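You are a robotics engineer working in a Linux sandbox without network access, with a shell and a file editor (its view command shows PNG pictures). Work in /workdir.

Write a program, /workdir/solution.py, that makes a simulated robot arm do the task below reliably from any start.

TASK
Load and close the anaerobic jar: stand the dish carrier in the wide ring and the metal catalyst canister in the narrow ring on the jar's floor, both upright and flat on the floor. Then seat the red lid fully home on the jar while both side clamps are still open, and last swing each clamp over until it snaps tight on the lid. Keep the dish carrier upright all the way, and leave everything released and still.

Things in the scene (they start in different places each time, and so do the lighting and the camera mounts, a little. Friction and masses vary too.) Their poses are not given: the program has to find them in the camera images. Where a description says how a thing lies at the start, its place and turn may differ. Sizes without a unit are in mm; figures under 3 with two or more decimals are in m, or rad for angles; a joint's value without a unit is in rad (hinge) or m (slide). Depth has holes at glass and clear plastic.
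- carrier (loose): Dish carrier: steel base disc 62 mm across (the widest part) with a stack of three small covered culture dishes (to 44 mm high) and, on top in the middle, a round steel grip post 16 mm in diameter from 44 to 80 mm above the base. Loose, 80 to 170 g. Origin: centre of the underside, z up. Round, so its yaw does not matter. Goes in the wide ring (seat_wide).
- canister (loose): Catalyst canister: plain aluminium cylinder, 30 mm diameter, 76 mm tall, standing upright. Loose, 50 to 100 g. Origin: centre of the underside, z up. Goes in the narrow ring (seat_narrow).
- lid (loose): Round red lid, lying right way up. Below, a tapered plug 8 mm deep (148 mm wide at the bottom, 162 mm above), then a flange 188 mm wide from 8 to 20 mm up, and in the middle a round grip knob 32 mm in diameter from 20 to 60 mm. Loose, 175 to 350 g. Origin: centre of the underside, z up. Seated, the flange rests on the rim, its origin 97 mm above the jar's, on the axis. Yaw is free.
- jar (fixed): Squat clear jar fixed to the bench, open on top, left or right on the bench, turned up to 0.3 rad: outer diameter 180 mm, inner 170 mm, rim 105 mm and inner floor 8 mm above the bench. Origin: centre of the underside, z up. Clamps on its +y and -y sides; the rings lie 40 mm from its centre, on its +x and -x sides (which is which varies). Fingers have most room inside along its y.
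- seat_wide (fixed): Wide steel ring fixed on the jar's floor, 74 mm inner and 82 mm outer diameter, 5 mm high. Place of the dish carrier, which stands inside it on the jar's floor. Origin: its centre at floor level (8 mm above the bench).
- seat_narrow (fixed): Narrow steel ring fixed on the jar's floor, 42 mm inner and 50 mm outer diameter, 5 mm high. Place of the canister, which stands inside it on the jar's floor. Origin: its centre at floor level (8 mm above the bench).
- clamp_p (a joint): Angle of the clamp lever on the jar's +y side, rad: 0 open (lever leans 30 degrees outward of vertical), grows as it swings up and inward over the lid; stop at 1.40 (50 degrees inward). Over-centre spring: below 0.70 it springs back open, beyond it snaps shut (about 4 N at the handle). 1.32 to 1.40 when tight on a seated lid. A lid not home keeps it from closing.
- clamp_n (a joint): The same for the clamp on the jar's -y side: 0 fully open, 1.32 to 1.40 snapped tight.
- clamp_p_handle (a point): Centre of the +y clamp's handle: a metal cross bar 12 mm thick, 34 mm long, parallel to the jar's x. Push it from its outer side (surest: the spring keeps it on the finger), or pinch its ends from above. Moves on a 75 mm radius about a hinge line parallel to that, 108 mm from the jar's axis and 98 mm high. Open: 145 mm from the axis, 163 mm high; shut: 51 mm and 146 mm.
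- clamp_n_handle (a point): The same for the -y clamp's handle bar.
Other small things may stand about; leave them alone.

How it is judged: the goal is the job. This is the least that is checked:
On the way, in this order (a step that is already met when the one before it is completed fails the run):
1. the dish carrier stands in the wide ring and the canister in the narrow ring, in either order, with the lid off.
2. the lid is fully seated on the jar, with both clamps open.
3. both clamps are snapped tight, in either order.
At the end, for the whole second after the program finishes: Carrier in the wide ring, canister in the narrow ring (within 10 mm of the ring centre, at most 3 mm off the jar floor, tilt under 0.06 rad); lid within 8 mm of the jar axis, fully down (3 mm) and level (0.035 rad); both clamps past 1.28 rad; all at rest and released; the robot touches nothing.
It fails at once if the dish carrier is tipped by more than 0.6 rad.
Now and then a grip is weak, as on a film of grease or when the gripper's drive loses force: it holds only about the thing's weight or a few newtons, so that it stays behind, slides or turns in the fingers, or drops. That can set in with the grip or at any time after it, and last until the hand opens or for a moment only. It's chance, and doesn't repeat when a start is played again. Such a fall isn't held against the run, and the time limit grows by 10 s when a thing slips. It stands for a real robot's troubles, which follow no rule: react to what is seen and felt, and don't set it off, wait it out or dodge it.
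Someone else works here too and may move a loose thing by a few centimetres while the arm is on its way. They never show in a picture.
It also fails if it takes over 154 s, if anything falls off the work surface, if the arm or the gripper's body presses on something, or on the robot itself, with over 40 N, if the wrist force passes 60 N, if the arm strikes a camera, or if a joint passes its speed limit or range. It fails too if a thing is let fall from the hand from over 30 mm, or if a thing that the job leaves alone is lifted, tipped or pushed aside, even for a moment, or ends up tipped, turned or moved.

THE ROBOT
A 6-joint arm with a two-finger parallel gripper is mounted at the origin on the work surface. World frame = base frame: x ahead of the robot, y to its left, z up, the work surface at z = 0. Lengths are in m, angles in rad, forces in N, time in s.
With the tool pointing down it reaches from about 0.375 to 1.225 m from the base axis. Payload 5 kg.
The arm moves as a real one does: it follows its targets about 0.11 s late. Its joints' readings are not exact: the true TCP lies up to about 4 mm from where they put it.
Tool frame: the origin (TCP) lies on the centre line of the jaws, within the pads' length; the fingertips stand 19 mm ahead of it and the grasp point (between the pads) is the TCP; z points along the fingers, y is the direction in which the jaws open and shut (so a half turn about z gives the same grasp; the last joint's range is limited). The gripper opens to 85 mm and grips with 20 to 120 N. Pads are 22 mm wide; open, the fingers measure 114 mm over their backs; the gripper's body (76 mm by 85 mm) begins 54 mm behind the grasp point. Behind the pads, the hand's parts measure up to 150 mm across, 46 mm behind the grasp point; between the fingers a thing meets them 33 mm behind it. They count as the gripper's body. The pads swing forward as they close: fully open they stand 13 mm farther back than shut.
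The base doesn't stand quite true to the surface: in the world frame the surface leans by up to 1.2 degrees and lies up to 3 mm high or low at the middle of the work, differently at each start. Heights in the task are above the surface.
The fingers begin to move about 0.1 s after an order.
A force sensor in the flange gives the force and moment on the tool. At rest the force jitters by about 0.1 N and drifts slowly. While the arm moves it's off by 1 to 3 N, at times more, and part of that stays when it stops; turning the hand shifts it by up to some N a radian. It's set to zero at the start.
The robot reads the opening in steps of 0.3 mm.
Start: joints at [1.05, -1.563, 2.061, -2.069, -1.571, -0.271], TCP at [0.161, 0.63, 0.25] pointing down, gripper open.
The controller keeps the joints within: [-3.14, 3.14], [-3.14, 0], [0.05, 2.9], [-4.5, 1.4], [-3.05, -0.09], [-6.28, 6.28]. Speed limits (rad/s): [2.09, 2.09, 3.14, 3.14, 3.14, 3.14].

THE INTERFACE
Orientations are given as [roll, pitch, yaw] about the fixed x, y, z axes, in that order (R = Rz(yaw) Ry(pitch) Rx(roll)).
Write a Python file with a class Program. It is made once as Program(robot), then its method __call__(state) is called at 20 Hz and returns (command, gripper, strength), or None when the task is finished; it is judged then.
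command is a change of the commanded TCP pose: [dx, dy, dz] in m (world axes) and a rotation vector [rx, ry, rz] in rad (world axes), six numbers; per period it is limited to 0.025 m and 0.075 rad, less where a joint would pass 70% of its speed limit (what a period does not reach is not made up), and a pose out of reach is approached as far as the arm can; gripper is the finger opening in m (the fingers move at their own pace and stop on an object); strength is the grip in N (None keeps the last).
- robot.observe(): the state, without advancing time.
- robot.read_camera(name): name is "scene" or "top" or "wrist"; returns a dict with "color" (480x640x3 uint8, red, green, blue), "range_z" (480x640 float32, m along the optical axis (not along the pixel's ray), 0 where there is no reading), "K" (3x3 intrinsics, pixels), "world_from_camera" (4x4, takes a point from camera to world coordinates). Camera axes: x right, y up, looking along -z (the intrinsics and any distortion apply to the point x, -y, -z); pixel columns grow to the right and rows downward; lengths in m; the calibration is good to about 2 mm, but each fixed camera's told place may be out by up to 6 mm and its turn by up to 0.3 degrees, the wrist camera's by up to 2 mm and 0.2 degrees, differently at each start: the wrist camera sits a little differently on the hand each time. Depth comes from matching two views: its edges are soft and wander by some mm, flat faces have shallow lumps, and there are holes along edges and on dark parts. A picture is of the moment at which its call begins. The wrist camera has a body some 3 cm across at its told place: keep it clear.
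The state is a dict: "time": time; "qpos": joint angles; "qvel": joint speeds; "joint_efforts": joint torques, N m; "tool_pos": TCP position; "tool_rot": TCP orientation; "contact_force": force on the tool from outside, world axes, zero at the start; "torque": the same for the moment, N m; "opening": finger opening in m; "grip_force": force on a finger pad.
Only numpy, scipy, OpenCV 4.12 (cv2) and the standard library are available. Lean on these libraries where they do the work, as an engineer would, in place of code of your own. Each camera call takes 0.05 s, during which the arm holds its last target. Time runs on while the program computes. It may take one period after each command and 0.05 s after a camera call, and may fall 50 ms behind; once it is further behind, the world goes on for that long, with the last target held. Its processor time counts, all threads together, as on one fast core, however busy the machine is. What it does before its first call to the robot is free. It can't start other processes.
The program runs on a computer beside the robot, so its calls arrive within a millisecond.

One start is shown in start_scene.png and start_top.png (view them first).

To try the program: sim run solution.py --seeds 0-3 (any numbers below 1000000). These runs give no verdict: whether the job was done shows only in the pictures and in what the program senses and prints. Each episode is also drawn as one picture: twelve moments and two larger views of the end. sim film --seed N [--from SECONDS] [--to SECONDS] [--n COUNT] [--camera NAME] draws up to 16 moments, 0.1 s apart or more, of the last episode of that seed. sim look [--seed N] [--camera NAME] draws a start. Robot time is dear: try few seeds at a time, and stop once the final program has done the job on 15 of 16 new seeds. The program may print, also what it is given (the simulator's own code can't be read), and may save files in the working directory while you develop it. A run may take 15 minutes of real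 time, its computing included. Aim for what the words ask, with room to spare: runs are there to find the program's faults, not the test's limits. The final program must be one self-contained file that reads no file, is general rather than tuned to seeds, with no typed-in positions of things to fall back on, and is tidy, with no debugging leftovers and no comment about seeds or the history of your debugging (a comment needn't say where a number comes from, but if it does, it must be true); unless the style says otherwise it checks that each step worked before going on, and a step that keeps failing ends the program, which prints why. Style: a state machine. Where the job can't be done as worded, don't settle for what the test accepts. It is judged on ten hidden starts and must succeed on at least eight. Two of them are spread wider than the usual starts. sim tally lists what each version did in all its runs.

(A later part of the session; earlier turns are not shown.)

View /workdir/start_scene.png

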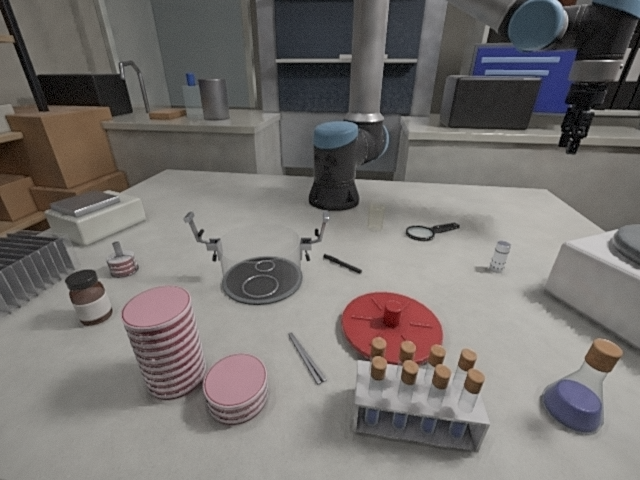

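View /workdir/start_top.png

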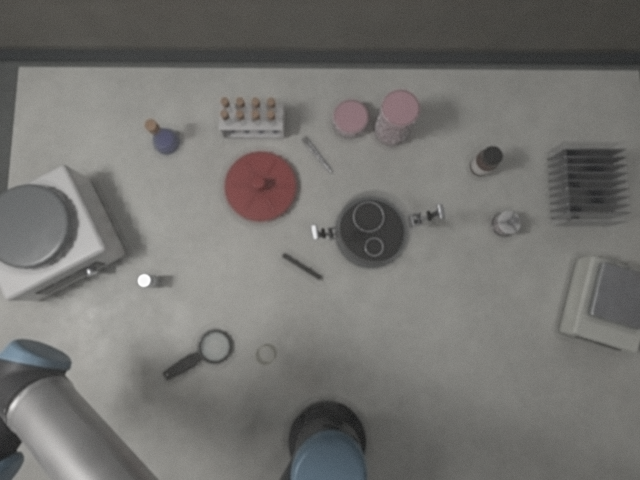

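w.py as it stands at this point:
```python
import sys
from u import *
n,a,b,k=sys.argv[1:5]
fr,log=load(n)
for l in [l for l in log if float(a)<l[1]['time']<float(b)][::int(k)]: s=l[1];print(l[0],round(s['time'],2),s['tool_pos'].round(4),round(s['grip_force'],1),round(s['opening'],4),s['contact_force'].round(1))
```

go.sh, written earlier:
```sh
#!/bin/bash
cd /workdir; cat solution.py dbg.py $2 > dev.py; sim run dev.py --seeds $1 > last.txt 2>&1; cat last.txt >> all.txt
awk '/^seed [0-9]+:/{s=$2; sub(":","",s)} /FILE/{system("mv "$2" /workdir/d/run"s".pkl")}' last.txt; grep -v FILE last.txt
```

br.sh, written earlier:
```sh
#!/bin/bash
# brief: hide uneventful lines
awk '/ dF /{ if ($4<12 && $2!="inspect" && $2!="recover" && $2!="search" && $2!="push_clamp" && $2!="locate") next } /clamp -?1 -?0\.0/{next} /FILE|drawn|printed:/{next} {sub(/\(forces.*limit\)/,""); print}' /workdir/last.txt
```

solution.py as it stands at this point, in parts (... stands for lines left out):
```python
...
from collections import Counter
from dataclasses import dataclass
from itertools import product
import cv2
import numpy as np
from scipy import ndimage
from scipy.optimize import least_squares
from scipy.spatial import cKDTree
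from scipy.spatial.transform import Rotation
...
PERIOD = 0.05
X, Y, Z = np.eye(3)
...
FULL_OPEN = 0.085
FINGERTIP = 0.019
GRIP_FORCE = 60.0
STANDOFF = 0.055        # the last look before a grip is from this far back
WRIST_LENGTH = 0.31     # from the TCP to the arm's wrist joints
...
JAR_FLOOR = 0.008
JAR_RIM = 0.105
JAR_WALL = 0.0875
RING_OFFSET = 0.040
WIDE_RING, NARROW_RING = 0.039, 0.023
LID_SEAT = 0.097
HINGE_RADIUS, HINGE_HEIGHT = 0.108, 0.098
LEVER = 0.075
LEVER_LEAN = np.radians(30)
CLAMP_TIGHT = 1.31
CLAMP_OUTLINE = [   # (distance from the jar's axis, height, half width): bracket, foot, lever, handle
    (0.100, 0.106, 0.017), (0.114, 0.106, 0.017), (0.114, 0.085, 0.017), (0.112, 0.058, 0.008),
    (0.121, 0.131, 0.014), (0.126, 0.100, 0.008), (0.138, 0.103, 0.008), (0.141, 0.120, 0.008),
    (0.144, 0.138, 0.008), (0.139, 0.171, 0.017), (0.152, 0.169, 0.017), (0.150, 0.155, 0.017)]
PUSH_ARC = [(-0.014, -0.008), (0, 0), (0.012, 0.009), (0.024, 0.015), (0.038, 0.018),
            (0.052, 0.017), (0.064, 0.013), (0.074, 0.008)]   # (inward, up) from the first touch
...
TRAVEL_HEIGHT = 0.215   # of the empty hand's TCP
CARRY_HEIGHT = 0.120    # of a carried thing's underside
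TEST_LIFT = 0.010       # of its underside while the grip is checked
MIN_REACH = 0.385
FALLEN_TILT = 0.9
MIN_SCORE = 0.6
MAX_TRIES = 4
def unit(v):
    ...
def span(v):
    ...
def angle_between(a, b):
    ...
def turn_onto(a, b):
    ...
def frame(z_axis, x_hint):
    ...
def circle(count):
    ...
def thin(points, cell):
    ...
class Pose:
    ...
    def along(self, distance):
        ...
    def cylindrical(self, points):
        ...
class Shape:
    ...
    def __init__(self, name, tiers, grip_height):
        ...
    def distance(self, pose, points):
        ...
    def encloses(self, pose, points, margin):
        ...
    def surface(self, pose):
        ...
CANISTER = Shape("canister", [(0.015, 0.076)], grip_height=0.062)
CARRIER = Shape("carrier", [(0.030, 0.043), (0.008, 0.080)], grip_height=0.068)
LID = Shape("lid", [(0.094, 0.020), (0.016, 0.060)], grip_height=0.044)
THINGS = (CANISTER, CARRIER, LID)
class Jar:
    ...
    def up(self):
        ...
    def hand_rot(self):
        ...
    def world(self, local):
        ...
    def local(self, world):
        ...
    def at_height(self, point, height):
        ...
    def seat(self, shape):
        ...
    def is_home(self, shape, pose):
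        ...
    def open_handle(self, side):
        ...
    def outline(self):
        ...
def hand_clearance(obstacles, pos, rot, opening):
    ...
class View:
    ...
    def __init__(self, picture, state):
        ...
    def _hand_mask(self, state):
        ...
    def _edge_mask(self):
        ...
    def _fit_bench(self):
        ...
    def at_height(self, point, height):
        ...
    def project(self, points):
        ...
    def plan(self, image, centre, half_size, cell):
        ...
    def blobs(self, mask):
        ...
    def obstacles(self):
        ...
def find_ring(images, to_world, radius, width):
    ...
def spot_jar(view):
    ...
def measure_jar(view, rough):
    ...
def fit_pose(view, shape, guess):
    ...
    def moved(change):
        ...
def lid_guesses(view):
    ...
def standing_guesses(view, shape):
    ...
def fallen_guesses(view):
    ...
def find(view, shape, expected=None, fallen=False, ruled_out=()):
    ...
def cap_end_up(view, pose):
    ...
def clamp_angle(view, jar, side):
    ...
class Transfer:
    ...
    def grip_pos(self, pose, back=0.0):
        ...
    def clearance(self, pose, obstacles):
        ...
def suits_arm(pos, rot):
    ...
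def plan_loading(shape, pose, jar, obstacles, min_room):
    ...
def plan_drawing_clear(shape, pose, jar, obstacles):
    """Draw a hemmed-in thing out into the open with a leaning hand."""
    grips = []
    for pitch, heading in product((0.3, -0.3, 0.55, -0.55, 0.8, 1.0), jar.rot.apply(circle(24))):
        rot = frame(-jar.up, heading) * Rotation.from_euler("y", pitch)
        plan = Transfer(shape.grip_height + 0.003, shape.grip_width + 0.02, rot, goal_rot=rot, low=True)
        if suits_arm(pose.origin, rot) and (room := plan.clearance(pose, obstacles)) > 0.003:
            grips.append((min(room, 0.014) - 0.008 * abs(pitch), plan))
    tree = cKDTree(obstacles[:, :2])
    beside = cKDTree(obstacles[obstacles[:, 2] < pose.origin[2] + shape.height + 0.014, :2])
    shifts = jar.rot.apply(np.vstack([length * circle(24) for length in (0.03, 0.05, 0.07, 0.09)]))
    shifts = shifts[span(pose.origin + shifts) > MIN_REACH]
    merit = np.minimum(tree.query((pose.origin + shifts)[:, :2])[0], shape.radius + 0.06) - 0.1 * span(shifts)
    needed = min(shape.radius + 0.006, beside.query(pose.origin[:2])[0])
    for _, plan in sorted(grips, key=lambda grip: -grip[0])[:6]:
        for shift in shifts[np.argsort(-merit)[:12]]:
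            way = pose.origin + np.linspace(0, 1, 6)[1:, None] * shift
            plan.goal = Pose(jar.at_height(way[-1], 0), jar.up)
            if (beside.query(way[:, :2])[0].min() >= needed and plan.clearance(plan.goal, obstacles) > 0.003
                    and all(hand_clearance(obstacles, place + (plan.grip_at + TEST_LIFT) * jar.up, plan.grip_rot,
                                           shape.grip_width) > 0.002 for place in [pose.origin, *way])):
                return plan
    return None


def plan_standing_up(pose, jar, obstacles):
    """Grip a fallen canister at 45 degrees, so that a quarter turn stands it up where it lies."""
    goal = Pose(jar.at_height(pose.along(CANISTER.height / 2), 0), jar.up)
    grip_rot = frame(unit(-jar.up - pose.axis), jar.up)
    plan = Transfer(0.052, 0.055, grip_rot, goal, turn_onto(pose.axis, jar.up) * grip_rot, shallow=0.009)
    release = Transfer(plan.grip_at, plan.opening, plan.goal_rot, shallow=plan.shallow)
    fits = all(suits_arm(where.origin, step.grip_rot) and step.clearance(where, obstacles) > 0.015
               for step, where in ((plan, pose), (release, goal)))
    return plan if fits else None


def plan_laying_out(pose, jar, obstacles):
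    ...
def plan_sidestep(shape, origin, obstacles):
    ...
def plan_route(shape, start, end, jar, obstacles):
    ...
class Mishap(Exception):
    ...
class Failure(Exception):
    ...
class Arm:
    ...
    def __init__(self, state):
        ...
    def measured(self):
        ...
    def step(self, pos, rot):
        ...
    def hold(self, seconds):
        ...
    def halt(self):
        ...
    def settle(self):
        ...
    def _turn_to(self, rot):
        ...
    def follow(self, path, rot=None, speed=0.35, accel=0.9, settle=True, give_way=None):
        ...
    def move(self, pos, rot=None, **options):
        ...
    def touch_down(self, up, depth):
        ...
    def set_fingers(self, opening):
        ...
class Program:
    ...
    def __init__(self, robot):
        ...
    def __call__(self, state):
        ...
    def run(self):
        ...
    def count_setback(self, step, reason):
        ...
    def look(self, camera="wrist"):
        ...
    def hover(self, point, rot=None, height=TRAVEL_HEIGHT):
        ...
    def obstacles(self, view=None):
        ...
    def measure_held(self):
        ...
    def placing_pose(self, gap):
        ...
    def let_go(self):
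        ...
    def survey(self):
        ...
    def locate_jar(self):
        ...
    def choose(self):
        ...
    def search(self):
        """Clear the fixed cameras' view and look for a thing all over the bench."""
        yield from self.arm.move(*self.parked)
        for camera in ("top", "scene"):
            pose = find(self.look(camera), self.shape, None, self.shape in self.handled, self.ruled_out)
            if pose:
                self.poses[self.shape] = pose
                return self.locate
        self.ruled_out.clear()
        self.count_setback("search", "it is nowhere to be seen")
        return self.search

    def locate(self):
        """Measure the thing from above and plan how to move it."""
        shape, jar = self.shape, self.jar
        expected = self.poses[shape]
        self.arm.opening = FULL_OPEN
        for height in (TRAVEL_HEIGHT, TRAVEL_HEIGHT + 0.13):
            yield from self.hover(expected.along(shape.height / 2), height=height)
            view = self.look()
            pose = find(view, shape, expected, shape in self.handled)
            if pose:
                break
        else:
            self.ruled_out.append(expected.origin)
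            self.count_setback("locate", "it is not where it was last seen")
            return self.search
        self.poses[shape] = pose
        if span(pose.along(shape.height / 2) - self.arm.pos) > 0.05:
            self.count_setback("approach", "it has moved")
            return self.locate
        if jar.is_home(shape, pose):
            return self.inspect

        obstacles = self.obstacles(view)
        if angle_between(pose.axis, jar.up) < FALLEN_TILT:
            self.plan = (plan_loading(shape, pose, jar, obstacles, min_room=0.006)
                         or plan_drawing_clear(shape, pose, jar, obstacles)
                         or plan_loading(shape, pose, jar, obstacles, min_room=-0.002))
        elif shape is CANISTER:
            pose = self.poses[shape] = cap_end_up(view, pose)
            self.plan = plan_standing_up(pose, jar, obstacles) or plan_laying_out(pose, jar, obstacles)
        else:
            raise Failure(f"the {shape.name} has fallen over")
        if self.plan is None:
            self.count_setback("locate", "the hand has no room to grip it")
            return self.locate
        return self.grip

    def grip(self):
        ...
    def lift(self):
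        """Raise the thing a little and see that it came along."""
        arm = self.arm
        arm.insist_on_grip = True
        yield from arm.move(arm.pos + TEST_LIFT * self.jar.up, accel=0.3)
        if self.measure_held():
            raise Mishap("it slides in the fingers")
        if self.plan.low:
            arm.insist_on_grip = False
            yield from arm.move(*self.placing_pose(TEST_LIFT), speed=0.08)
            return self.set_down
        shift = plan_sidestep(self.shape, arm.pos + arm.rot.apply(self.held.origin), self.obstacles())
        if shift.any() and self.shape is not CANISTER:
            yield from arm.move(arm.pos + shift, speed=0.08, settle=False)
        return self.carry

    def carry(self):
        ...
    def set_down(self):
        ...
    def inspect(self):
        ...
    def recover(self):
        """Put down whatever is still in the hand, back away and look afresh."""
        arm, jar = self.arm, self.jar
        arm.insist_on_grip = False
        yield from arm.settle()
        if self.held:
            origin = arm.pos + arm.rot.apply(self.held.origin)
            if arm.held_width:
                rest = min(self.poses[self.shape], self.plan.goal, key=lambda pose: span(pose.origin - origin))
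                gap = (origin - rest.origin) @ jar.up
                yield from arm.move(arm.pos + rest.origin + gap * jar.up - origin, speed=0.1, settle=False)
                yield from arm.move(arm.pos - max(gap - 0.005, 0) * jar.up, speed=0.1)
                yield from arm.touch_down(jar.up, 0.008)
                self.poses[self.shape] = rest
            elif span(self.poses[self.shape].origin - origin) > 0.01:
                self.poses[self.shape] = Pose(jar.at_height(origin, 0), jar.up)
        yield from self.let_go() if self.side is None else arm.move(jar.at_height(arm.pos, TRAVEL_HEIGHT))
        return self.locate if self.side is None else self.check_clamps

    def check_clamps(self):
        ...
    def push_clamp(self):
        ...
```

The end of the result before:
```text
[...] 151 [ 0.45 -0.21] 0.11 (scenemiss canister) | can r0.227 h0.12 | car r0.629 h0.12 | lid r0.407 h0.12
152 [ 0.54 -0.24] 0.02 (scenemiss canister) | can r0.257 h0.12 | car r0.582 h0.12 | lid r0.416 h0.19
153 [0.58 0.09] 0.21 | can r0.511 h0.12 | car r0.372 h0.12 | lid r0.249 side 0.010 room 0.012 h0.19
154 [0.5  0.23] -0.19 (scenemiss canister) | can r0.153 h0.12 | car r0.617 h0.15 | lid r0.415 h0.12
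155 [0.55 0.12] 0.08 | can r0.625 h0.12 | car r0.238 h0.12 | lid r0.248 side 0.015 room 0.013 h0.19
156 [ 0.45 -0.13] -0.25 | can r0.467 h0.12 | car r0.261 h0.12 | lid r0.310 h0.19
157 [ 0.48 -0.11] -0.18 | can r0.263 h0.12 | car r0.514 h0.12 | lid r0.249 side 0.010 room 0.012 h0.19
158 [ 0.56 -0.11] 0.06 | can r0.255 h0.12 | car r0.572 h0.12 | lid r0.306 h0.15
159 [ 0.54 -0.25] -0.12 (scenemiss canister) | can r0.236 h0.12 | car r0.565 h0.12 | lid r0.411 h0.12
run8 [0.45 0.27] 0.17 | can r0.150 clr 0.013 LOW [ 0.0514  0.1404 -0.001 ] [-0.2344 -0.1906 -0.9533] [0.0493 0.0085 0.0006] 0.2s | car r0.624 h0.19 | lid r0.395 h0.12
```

```bash
cd /workdir; ./go.sh 8,135,101,121 >/dev/null; ./br.sh; grep drawn last.txt
```

```text
seed 8: ran (91.42 s, 2.38 s of it while the program computed)
  peaks : {'wrist_N': 8.89, 'joint_speed': 0.38}; upsets: ['carrier was moved 16 mm at 43.5 s']
        3.0 locate dF 3 canister [ 0.473  0.424 -0.001] tilt 0.01 turn 2.64 clr 0.015
        4.2 grip dF 18 held [-33.7  -1.2  56. ] [ 0.526  0.009 -0.851]
       16.1 locate dF 16 canister [ 0.522  0.432 -0.001] tilt 0.01 turn 0.26 clr 0.025
    canister, lift: the grip is weak
          WEAK True t=23.89 f=27.6 op=0.0291 z=0.061
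          WEAK False t=24.69 f=24.2 op=0.0294 z=0.061
       23.9 recover dF 3 
       26.1 locate dF 3 canister [ 0.522  0.433 -0.001] tilt 0.01 turn 0.26 clr 0.026
       38.9 inspect dF 2 canister off [-0.4 -0.7  0.2] tilt 0.009
       39.6 locate dF 3 carrier [ 0.44 -0.35  0.  ] tilt 0.00 turn 0.00 clr 0.030
    carrier, grip: it has moved
       44.2 recover dF 2 
       45.5 locate dF 1 carrier [ 0.449 -0.336  0.   ] tilt 0.01 turn 0.00 clr 0.030
       60.5 inspect dF 2 carrier off [ 0.6  1.5 -0.1] tilt 0.004
       61.2 locate dF 4 lid [ 0.592 -0.093 -0.001] tilt 0.01 turn 0.00 clr 0.030
          WEAK True t=67.67 f=49.3 op=0.0307 z=0.049
          WEAK False t=74.42 f=49.1 op=0.0307 z=0.141
       75.5 inspect dF 1 lid off [-0.7 -0.1  0.4] tilt 0.001
       76.7 push_clamp dF 4 
          clamp 1 1.374
       83.4 push_clamp dF 5 
          clamp 1 1.372
          clamp -1 1.377
    Done: the jar is loaded, its lid is seated and both clamps are tight.
seed 135: ran (79.55 s, 1.75 s of it while the program computed)
  peaks : {'wrist_N': 8.31, 'joint_speed': 0.4}
        3.3 locate dF 3 canister [ 0.445 -0.525  0.006] tilt 0.02 turn 0.00 clr 0.030
    canister, lift: the grip is weak
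          WEAK True t=10.38 f=9.2 op=0.0296 z=0.069
          WEAK False t=12.32 f=5.5 op=0.0299 z=0.062
       10.4 recover dF 3 
       13.7 locate dF 1 canister [ 0.444 -0.525  0.006] tilt 0.02 turn 0.00 clr 0.030
       28.0 inspect dF 2 canister off [-0.9 -0.6  0.4] tilt 0.007
       28.7 locate dF 3 carrier [ 0.487  0.294 -0.01 ] tilt 0.00 turn 2.88 clr 0.011
       48.6 inspect dF 2 carrier off [-1.1  1.2  0.1] tilt 0.001
       49.3 locate dF 3 lid [ 0.608 -0.271  0.001] tilt 0.01 turn 0.00 clr 0.030
       63.8 inspect dF 1 lid off [-0.8  2.   0.6] tilt 0.001
       64.9 push_clamp dF 5 
          clamp 1 1.37
       71.7 push_clamp dF 5 
          clamp 1 1.368
          clamp -1 1.373
    Done: the jar is loaded, its lid is seated and both clamps are tight.
seed 101: ran (65.64 s, 1.69 s of it while the program computed)
  peaks : {'wrist_N': 9.6, 'joint_speed': 0.49}
        4.2 locate dF 4 canister [ 0.358  0.406 -0.007] tilt 0.01 turn 0.00 clr 0.030
       21.1 inspect dF 3 canister off [-1.9 -0.5  0.1] tilt 0.011
       21.8 locate dF 3 carrier [ 0.456 -0.41   0.001] tilt 0.00 turn 0.00 clr 0.030
       31.7 set_down dF 13 
       35.4 inspect dF 2 carrier off [-0.3  0.8 -0.2] tilt 0.001
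       36.1 locate dF 3 lid [ 0.496  0.048 -0.001] tilt 0.00 turn 0.00 clr 0.027
       49.9 inspect dF 1 lid off [-0.6  3.2  0.2] tilt 0.001
       51.0 push_clamp dF 5 
          clamp 1 1.369
       57.8 push_clamp dF 5 
          clamp 1 1.368
          clamp -1 1.379
    Done: the jar is loaded, its lid is seated and both clamps are tight.
seed 121: ran (71.78 s, 1.62 s of it while the program computed)
  peaks : {'wrist_N': 9.83, 'joint_speed': 0.41}; upsets: ['carrier was moved 15 mm at 17.4 s']
        2.9 locate dF 3 canister [ 0.417 -0.451 -0.002] tilt 0.02 turn 0.00 clr 0.030
       21.4 inspect dF 2 canister off [-0.7  0.3  0.2] tilt 0.010
       22.1 locate dF 2 carrier [0.407 0.425 0.003] tilt 0.00 turn 2.62 clr 0.007
       37.9 set_down dF 13 
       41.5 inspect dF 3 carrier off [-0.6  0.3 -0.2] tilt 0.002
       42.2 locate dF 3 lid [ 0.571 -0.057 -0.   ] tilt 0.00 turn 0.00 clr 0.030
       55.9 inspect dF 1 lid off [-0.4 -3.   0.4] tilt 0.001
       57.1 push_clamp dF 5 
          clamp 1 1.374
       63.8 push_clamp dF 5 
          clamp 1 1.374
          clamp -1 1.38
    Done: the jar is loaded, its lid is seated and both clamps are tight.
4 run
seed 8 drawn, picture: /workdir/pics/film_84_8.png
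seed 101 drawn, picture: /workdir/pics/film_84_101.png
seed 121 drawn, picture: /workdir/pics/film_84_121.png
seed 135 drawn, picture: /workdir/pics/film_84_135.png
```

View /workdir/pics/film_84_8.png

```bash
cd /workdir; python3 w.py 8 4 17 5; python3 w.py 135 10.2 12.4 2
```

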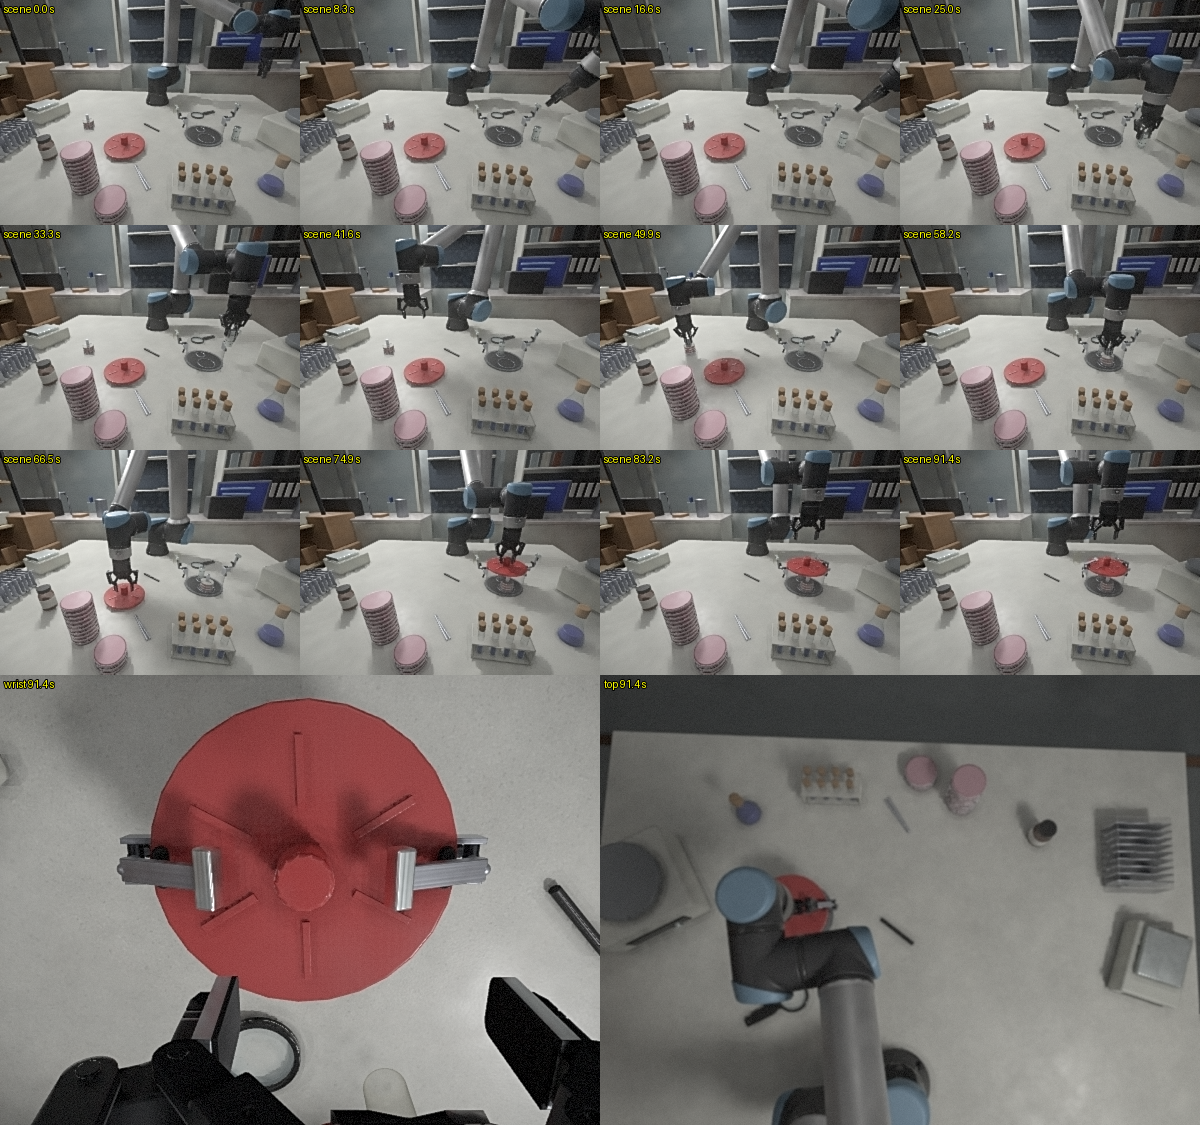

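```text
locate 4.05 [0.4816 0.4119 0.2136] 0.0 0.0849 [-3.3 10.1  0.6]
grip 4.77 [0.4828 0.4178 0.2134] 0.0 0.0849 [-3.2  8.3 -0.1]
grip 5.02 [0.4829 0.418  0.2134] 0.0 0.0585 [-3.5  7.8  0.2]
grip 5.27 [0.4834 0.4188 0.2133] 0.0 0.05 [-3.5  9.2  0.1]
grip 5.52 [0.4842 0.4201 0.2133] 0.0 0.05 [-2.4  9.2 -0.3]
grip 5.77 [0.4854 0.4219 0.2133] 0.0 0.05 [-2.  11.2 -0.4]
grip 6.02 [0.4868 0.4241 0.2133] 0.0 0.05 [ 0.1 12.3  0.4]
grip 6.27 [0.4885 0.4266 0.2133] 0.0 0.05 [ 0.5 14.7 -0. ]
grip 6.52 [0.4902 0.4292 0.2132] 0.0 0.05 [ 3.9 14.1 -0.6]
grip 6.77 [0.492  0.4319 0.2132] 0.0 0.05 [ 5.7 15.5 -1.8]
grip 7.02 [0.4936 0.4345 0.2132] 0.0 0.05 [ 8.2 14.9 -3. ]
grip 7.27 [0.4952 0.4369 0.2131] 0.0 0.05 [10.2 12.6 -5.2]
grip 7.52 [0.4965 0.439  0.2131] 0.0 0.05 [11.5 12.1 -3.2]
grip 7.77 [0.4976 0.4406 0.2131] 0.0 0.05 [12.1 12.  -3.8]
grip 8.02 [0.4983 0.4418 0.2131] 0.0 0.05 [12.  10.6 -3.8]
grip 8.27 [0.4987 0.4423 0.2131] 0.0 0.05 [12.3  9.5 -4.7]
grip 8.52 [0.4987 0.4424 0.2131] 0.0 0.05 [12.6  9.7 -4.4]
grip 8.77 [0.4988 0.4425 0.2048] 0.0 0.05 [12.6 10.7 -3.2]
grip 9.02 [0.4982 0.4424 0.1671] 0.0 0.05 [13.4  9.7 -3.3]
grip 9.27 [0.4973 0.4422 0.1253] 0.0 0.05 [11.7 11.1 -5. ]
grip 9.52 [0.497  0.4421 0.1107] 0.0 0.05 [12.  10.4 -4.5]
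grip 9.82 [0.497  0.442  0.1101] 0.0 0.05 [12.4 10.1 -4. ]
grip 10.07 [0.4932 0.4389 0.1027] 0.0 0.05 [12.6 10.3 -3.5]
grip 10.32 [0.4858 0.4329 0.0882] 0.0 0.05 [13.7 10.5 -4.6]
grip 10.57 [0.4784 0.4268 0.0736] 0.0 0.05 [12.1 10.5 -4. ]
grip 10.82 [0.4745 0.4236 0.0659] 0.0 0.05 [12.5 10.1 -4.5]
grip 11.12 [0.4742 0.4234 0.0654] 0.0 0.0441 [13.4 10.  -4.2]
lift 11.37 [0.4744 0.4235 0.0656] 59.3 0.0286 [13.1 10.8 -0.8]
lift 11.67 [0.4742 0.4233 0.068 ] 59.2 0.0286 [13.5 10.1 -5.9]
lift 11.92 [0.4744 0.4234 0.0746] 59.2 0.0286 [12.6  9.8 -5.7]
lift 12.22 [0.4749 0.4235 0.0753] 59.2 0.0286 [11.9 10.  -5.5]
lift 12.47 [0.4842 0.4257 0.0749] 59.2 0.0286 [12.7  9.8 -4.1]
lift 12.72 [0.5016 0.4297 0.0741] 59.2 0.0286 [12.6 10.2 -5.2]
lift 12.97 [0.517  0.4333 0.0733] 59.2 0.0286 [13.1  9.6 -5.6]
set_down 13.22 [0.522  0.4344 0.073 ] 59.2 0.0286 [11.8 10.1 -5.4]
set_down 13.52 [0.5234 0.4325 0.0701] 59.2 0.0286 [13.   9.1 -5.2]
set_down 13.77 [0.5238 0.4318 0.0691] 59.1 0.0286 [12.4 10.4 -4.5]
set_down 14.02 [0.5238 0.4318 0.0687] 59.1 0.0286 [12.5 10.4 -4.6]
set_down 14.27 [0.5238 0.4318 0.0673] 59.1 0.0286 [12.6 10.4 -4.8]
set_down 14.52 [0.5238 0.4318 0.0658] 59.1 0.0286 [12.9 10.3 -4.8]
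set_down 14.77 [0.5239 0.4319 0.0653] 59.4 0.0286 [12.8 10.1 -2.8]
set_down 15.02 [0.5238 0.4318 0.0652] 0.0 0.0449 [12.8  9.9 -4.4]
set_down 15.27 [0.5255 0.4334 0.0691] 0.0 0.0449 [12.7 10.7 -6.2]
set_down 15.52 [0.5411 0.4458 0.1009] 0.0 0.0449 [13.1 11.6 -3.6]
set_down 15.77 [0.5474 0.4504 0.1572] 0.0 0.0449 [14.7  7.9 -6.8]
set_down 16.02 [0.5482 0.4506 0.2023] 0.0 0.0449 [13.1  9.5 -4.6]
locate 16.27 [0.5481 0.4505 0.2123] 0.0 0.0582 [12.5  9.9 -4.6]
locate 16.52 [0.5476 0.4501 0.2123] 0.0 0.0849 [12.2 10.7 -4.8]
locate 16.77 [0.5466 0.4493 0.2123] 0.0 0.0849 [11.5 12.6 -4.3]
grip 10.22 [ 0.4437 -0.5254  0.069 ] 59.5 0.0286 [3.4 1.5 2.5]
recover 10.38 [ 0.4436 -0.5253  0.0689] 9.2 0.0296 [3.6 1.5 0.4]
recover 10.47 [ 0.4435 -0.5252  0.069 ] 5.6 0.0299 [ 3.1  1.7 -0.7]
recover 10.57 [ 0.4435 -0.5252  0.069 ] 5.5 0.0299 [ 3.4  1.9 -0.9]
recover 10.68 [ 0.4437 -0.5257  0.069 ] 5.5 0.0299 [ 3.5  2.  -0.6]
recover 10.78 [ 0.4437 -0.5261  0.069 ] 5.5 0.0299 [ 3.   2.  -0.4]
recover 10.88 [ 0.4437 -0.5262  0.0691] 5.5 0.0299 [ 3.2  1.6 -0.5]
recover 10.97 [ 0.4438 -0.5262  0.069 ] 5.5 0.0299 [ 3.5  1.6 -0.8]
recover 11.07 [ 0.4438 -0.5262  0.069 ] 5.5 0.0299 [ 3.3  1.7 -0.4]
recover 11.18 [ 0.4438 -0.5263  0.0688] 5.5 0.0299 [3.8 1.9 0.3]
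recover 11.28 [ 0.4438 -0.5263  0.0682] 5.5 0.0299 [ 3.5  1.3 -0.3]
recover 11.38 [ 0.4438 -0.5263  0.0676] 5.5 0.0299 [3.6 1.2 0.1]
recover 11.47 [ 0.4438 -0.5263  0.067 ] 5.5 0.0299 [3.7 2.  0.2]
recover 11.57 [ 0.4438 -0.5263  0.0664] 5.5 0.0299 [3.3 1.8 0.6]
recover 11.68 [ 0.4437 -0.5263  0.0659] 5.5 0.0299 [3.8 1.5 0.6]
recover 11.78 [ 0.4437 -0.5264  0.0653] 5.5 0.0299 [3.6 1.8 0.5]
recover 11.88 [ 0.4437 -0.5264  0.0647] 5.5 0.0299 [3.4 1.9 0.4]
recover 11.97 [ 0.4437 -0.5264  0.064 ] 5.5 0.0299 [3.5 2.2 0.2]
recover 12.07 [ 0.4437 -0.5264  0.0634] 5.5 0.0299 [3.5 1.8 0.1]
recover 12.18 [ 0.4437 -0.5264  0.0629] 5.5 0.0299 [3.1 1.5 0.5]
recover 12.28 [ 0.4437 -0.5264  0.0623] 5.5 0.0299 [3.5 1.6 0.2]
recover 12.38 [ 0.4437 -0.5264  0.0617] 5.5 0.0299 [3.5 1.5 0.5]
```

```bash
cd /workdir; cat > ed.py <<'E'
s=open('solution.py').read()
def rep(a,b):
    global s
    assert s.count(a)==1,a
    s=s.replace(a,b)
def cut(a,b,new):
    global s
    i=s.index(a);j=s.index(b,i);s=s[:i]+new+s[j:]
def save(): open('solution.py','w').write(s)
E
python3 - <<'E'
from ed import *
cut("    tree = cKDTree(obstacles[:, :2])\n    beside","def plan_standing_up",'''    goals = pose.origin + jar.rot.apply(np.vstack([length * circle(24) for length in (0.03, 0.05, 0.07, 0.09)]))
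    room = np.minimum(cKDTree(obstacles[:, :2]).query(goals[:, :2])[0], shape.radius + 0.06)
    goals = goals[np.argsort(0.1 * span(goals - pose.origin) - room)]
    if span(pose.origin - jar.origin) < JAR_WALL:
        goals = np.vstack([jar.seat(shape).origin, goals])
    beside = cKDTree(obstacles[obstacles[:, 2] < pose.origin[2] + shape.height + TEST_LIFT + 0.004, :2])
    needed = min(shape.radius + 0.006, beside.query(pose.origin[:2])[0])
    ways = [np.linspace(pose.origin, goal, 6) for goal in goals if span(goal) > MIN_REACH]
    ways = [way for way in ways if beside.query(way[1:, :2])[0].min() >= needed]
    for (_, plan), way in product(sorted(grips, key=lambda grip: -grip[0])[:6], ways[:12]):
        plan.goal = Pose(way[-1], jar.up)
        hand_way = way + (plan.grip_at + TEST_LIFT) * jar.up
        if plan.clearance(plan.goal, obstacles) > 0.003 and all(
                hand_clearance(obstacles, pos, plan.grip_rot, shape.grip_width) > 0.002 for pos in hand_way):
            return plan
    return None


''')
rep('''                yield from arm.move(arm.pos + rest.origin + gap * jar.up - origin, speed=0.1, settle=False)
                yield from arm.move(arm.pos - max(gap - 0.005, 0) * jar.up, speed=0.1)
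                yield from arm.touch_down(jar.up, 0.008)
''','''                if gap > 0.003:
                    yield from arm.move(arm.pos + rest.origin + gap * jar.up - origin, speed=0.1, settle=False)
                    yield from arm.move(arm.pos - (gap - 0.003) * jar.up, speed=0.12)
                    yield from arm.touch_down(jar.up, 0.006)
''')
rep('''            yield from arm.move(arm.pos + shift, speed=0.08, settle=False)
''','''            yield from arm.move(arm.pos + shift, speed=0.08, settle=False)
            self.poses[self.shape] = Pose(self.poses[self.shape].origin + shift, self.poses[self.shape].axis)
''')
rep('''        for height in (TRAVEL_HEIGHT, TRAVEL_HEIGHT + 0.13):
            yield from self.hover(expected.along(shape.height / 2), height=height)
''','''        middle = expected.along(shape.height / 2)
        outward = np.copysign(1, jar.local(middle)[1]) * jar.rot.apply(Y)
        for vantage in ((middle, None, TRAVEL_HEIGHT), (middle, None, TRAVEL_HEIGHT + 0.13),
                        (middle + 0.05 * outward, frame(-jar.up, outward), TRAVEL_HEIGHT)):
            yield from self.hover(*vantage)
''')
rep("span(pose.along(shape.height / 2) - self.arm.pos) > 0.05","span(pose.along(shape.height / 2) - middle) > 0.05")
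rep('''        self.ruled_out.clear()
''','''        for side in (1, -1):   # a clamp may hide it
            nook = self.jar.at_height(self.jar.open_handle(side), 0)
            if all(span(nook - place) > 0.02 for place in self.ruled_out):
                self.poses[self.shape] = Pose(nook, self.jar.up)
                return self.locate
        self.ruled_out.clear()
''')
save()
E
cat > inj.py <<'E'

_Q=Program
class Program(_Q):
    done=False;until=-1
    def __call__(s,st):
        r=super().__call__(st)
        if r is None: return r
        if s.jar and not s.done and s.cur=='carry' and not s.arm.insist_on_grip:
            what,d=min(CASES,key=lambda c:np.hypot(*(s.jar.origin[:2]-c[0])))[1:]
            if s.shape.name==what and span(st['tool_pos']-s.plan.goal.origin)<d:
                s.done=True;s.until=st['time']+.25;print('      INJECT',what,d,st['time'])
        if st['time']<s.until: return r[0],s.shape.grip_width+.004,r[2]
        return r
CASES=[((.59,.08),'canister',.3),((.53,-.07),'lid',.1),((.57,.12),'carrier',.02),((.62,.16),'canister',.025),
 ((.57,.08),'canister',.2),((.61,-.04),'lid',.03),((.56,.06),'carrier',.2),((.55,.17),'canister',.012)]
E
./go.sh 102-105 inj.py >/dev/null; ./br.sh; grep drawn last.txt
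```

```text
seed 102: ran (20.02 s, 1.97 s of it while the program computed)
  peaks : {'wrist_N': 4.31, 'joint_speed': 0.43}; upsets: ['carrier was moved 26 mm at 2.0 s']
        3.6 locate dF 3 canister [ 0.396 -0.481 -0.009] tilt 0.03 turn 0.00 clr 0.030
          WEAK True t=13.54 f=11.1 op=0.0296 z=0.177
          INJECT canister 0.3 13.8417
    canister, carry: it slipped out of the fingers
          WEAK False t=14.29 f=0.0 op=0.0207 z=0.179
       14.3 recover dF 3 
    canister, locate: the hand has no room to grip it
       15.8 locate dF 3 canister [ 0.482 -0.048  0.011] tilt 1.57
    canister, locate: the hand has no room to grip it
       16.4 locate dF 2 canister [ 0.482 -0.049  0.011] tilt 1.57
    canister, locate: the hand has no room to grip it
       17.4 locate dF 1 canister [ 0.482 -0.049  0.011] tilt 1.56
    canister, locate: the hand has no room to grip it
       17.9 locate dF 1 canister [ 0.482 -0.049  0.011] tilt 1.57
    Stopped: locate keeps failing for the canister: the hand has no room to grip it.
seed 103: ran (71.68 s, 1.52 s of it while the program computed)
  peaks : {'wrist_N': 11.24, 'joint_speed': 0.5}; upsets: ['carrier was moved 18 mm at 2.0 s']
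        3.8 locate dF 3 canister [ 0.361 -0.273 -0.004] tilt 0.01 turn 0.00 clr 0.030
       13.5 set_down dF 13 
       17.1 inspect dF 2 canister off [-0.4  1.2  0.1] tilt 0.008
       17.9 locate dF 4 carrier [ 0.377  0.31  -0.003] tilt 0.01 turn 0.00 clr 0.030
       33.3 inspect dF 1 carrier off [ 1.4  2.1 -0.1] tilt 0.007
       34.0 locate dF 3 lid [ 0.474  0.194 -0.002] tilt 0.00 turn 0.00 clr 0.030
          INJECT lid 0.1 43.3667
          WEAK True t=43.52 f=0.0 op=0.0354 z=0.228
    lid, carry: it slipped out of the fingers
          WEAK False t=43.82 f=0.0 op=0.0226 z=0.228
       43.8 recover dF 2 
       45.2 locate dF 4 lid [ 0.509 -0.062  0.101] tilt 0.13 turn 0.13 clr 0.030
       55.8 inspect dF 2 lid off [-0.2  2.2  0.2] tilt 0.001
       57.0 push_clamp dF 5 
          clamp 1 1.376
       63.8 push_clamp dF 5 
          clamp 1 1.375
          clamp -1 1.378
    Done: the jar is loaded, its lid is seated and both clamps are tight.
seed 104: ran (62.6 s, 1.5 s of it while the program computed)
  peaks : {'wrist_N': 7.85, 'joint_speed': 0.42}
        3.2 locate dF 4 canister [ 0.433 -0.44  -0.004] tilt 0.01 turn 0.00 clr 0.030
       19.8 inspect dF 3 canister off [-0.2  0.   0.1] tilt 0.010
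       20.5 locate dF 3 carrier [0.441 0.424 0.004] tilt 0.01 turn 0.00 clr 0.030
          INJECT carrier 0.02 29.1417
          WEAK True t=29.29 f=0.0 op=0.0193 z=0.188
    carrier, carry: it is not seen between the fingers
       29.5 recover dF 0 
    carrier, recover: it slipped out of the fingers
          WEAK False t=29.64 f=0.0 op=0.0005 z=0.188
       29.6 recover dF 2 
       30.8 locate dF 3 carrier [0.617 0.119 0.007] tilt 0.01 turn 0.00 clr 0.004
       31.5 inspect dF 2 carrier off [ 3.4  3.7 -0.2] tilt 0.002
       32.4 locate dF 4 lid [ 0.469 -0.245 -0.002] tilt 0.00 turn 0.00 clr 0.030
       46.7 inspect dF 1 lid off [-1.1  0.1  0.1] tilt 0.001
       47.9 push_clamp dF 4 
          clamp 1 1.373
       54.6 push_clamp dF 5 
          clamp 1 1.371
          clamp -1 1.379
    Done: the jar is loaded, its lid is seated and both clamps are tight.
seed 105: ran (18.33 s, 2.03 s of it while the program computed)
  peaks : {'wrist_N': 5.16, 'joint_speed': 0.38}
        3.5 locate dF 3 canister [0.404 0.299 0.003] tilt 0.02 turn 0.00 clr 0.030
          INJECT canister 0.025 11.9333
          WEAK True t=12.08 f=0.0 op=0.0335 z=0.183
    canister, carry: it is not seen between the fingers
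       12.3 recover dF 0 
    canister, recover: it slipped out of the fingers
          WEAK False t=12.50 f=0.0 op=0.0033 z=0.183
       12.5 recover dF 2 
    canister, approach: it has moved
       13.8 locate dF 1 canister [0.678 0.19  0.024] tilt 1.57 turn 0.00 clr -0.020
    canister, locate: the hand has no room to grip it
       14.4 locate dF 2 canister [0.678 0.19  0.023] tilt 1.57
    canister, locate: the hand has no room to grip it
       15.2 locate dF 1 canister [0.677 0.19  0.023] tilt 1.58
    canister, locate: the hand has no room to grip it
       15.7 locate dF 0 canister [0.677 0.19  0.023] tilt 1.57
    canister, locate: the hand has no room to grip it
       16.2 locate dF 0 canister [0.678 0.19  0.023] tilt 1.57
    Stopped: locate keeps failing for the canister: the hand has no room to grip it.
4 run
seed 102 drawn, picture: /workdir/pics/film_88_102.png
seed 103 drawn, picture: /workdir/pics/film_88_103.png
seed 104 drawn, picture: /workdir/pics/film_88_104.png
seed 105 drawn, picture: /workdir/pics/film_88_105.png
```

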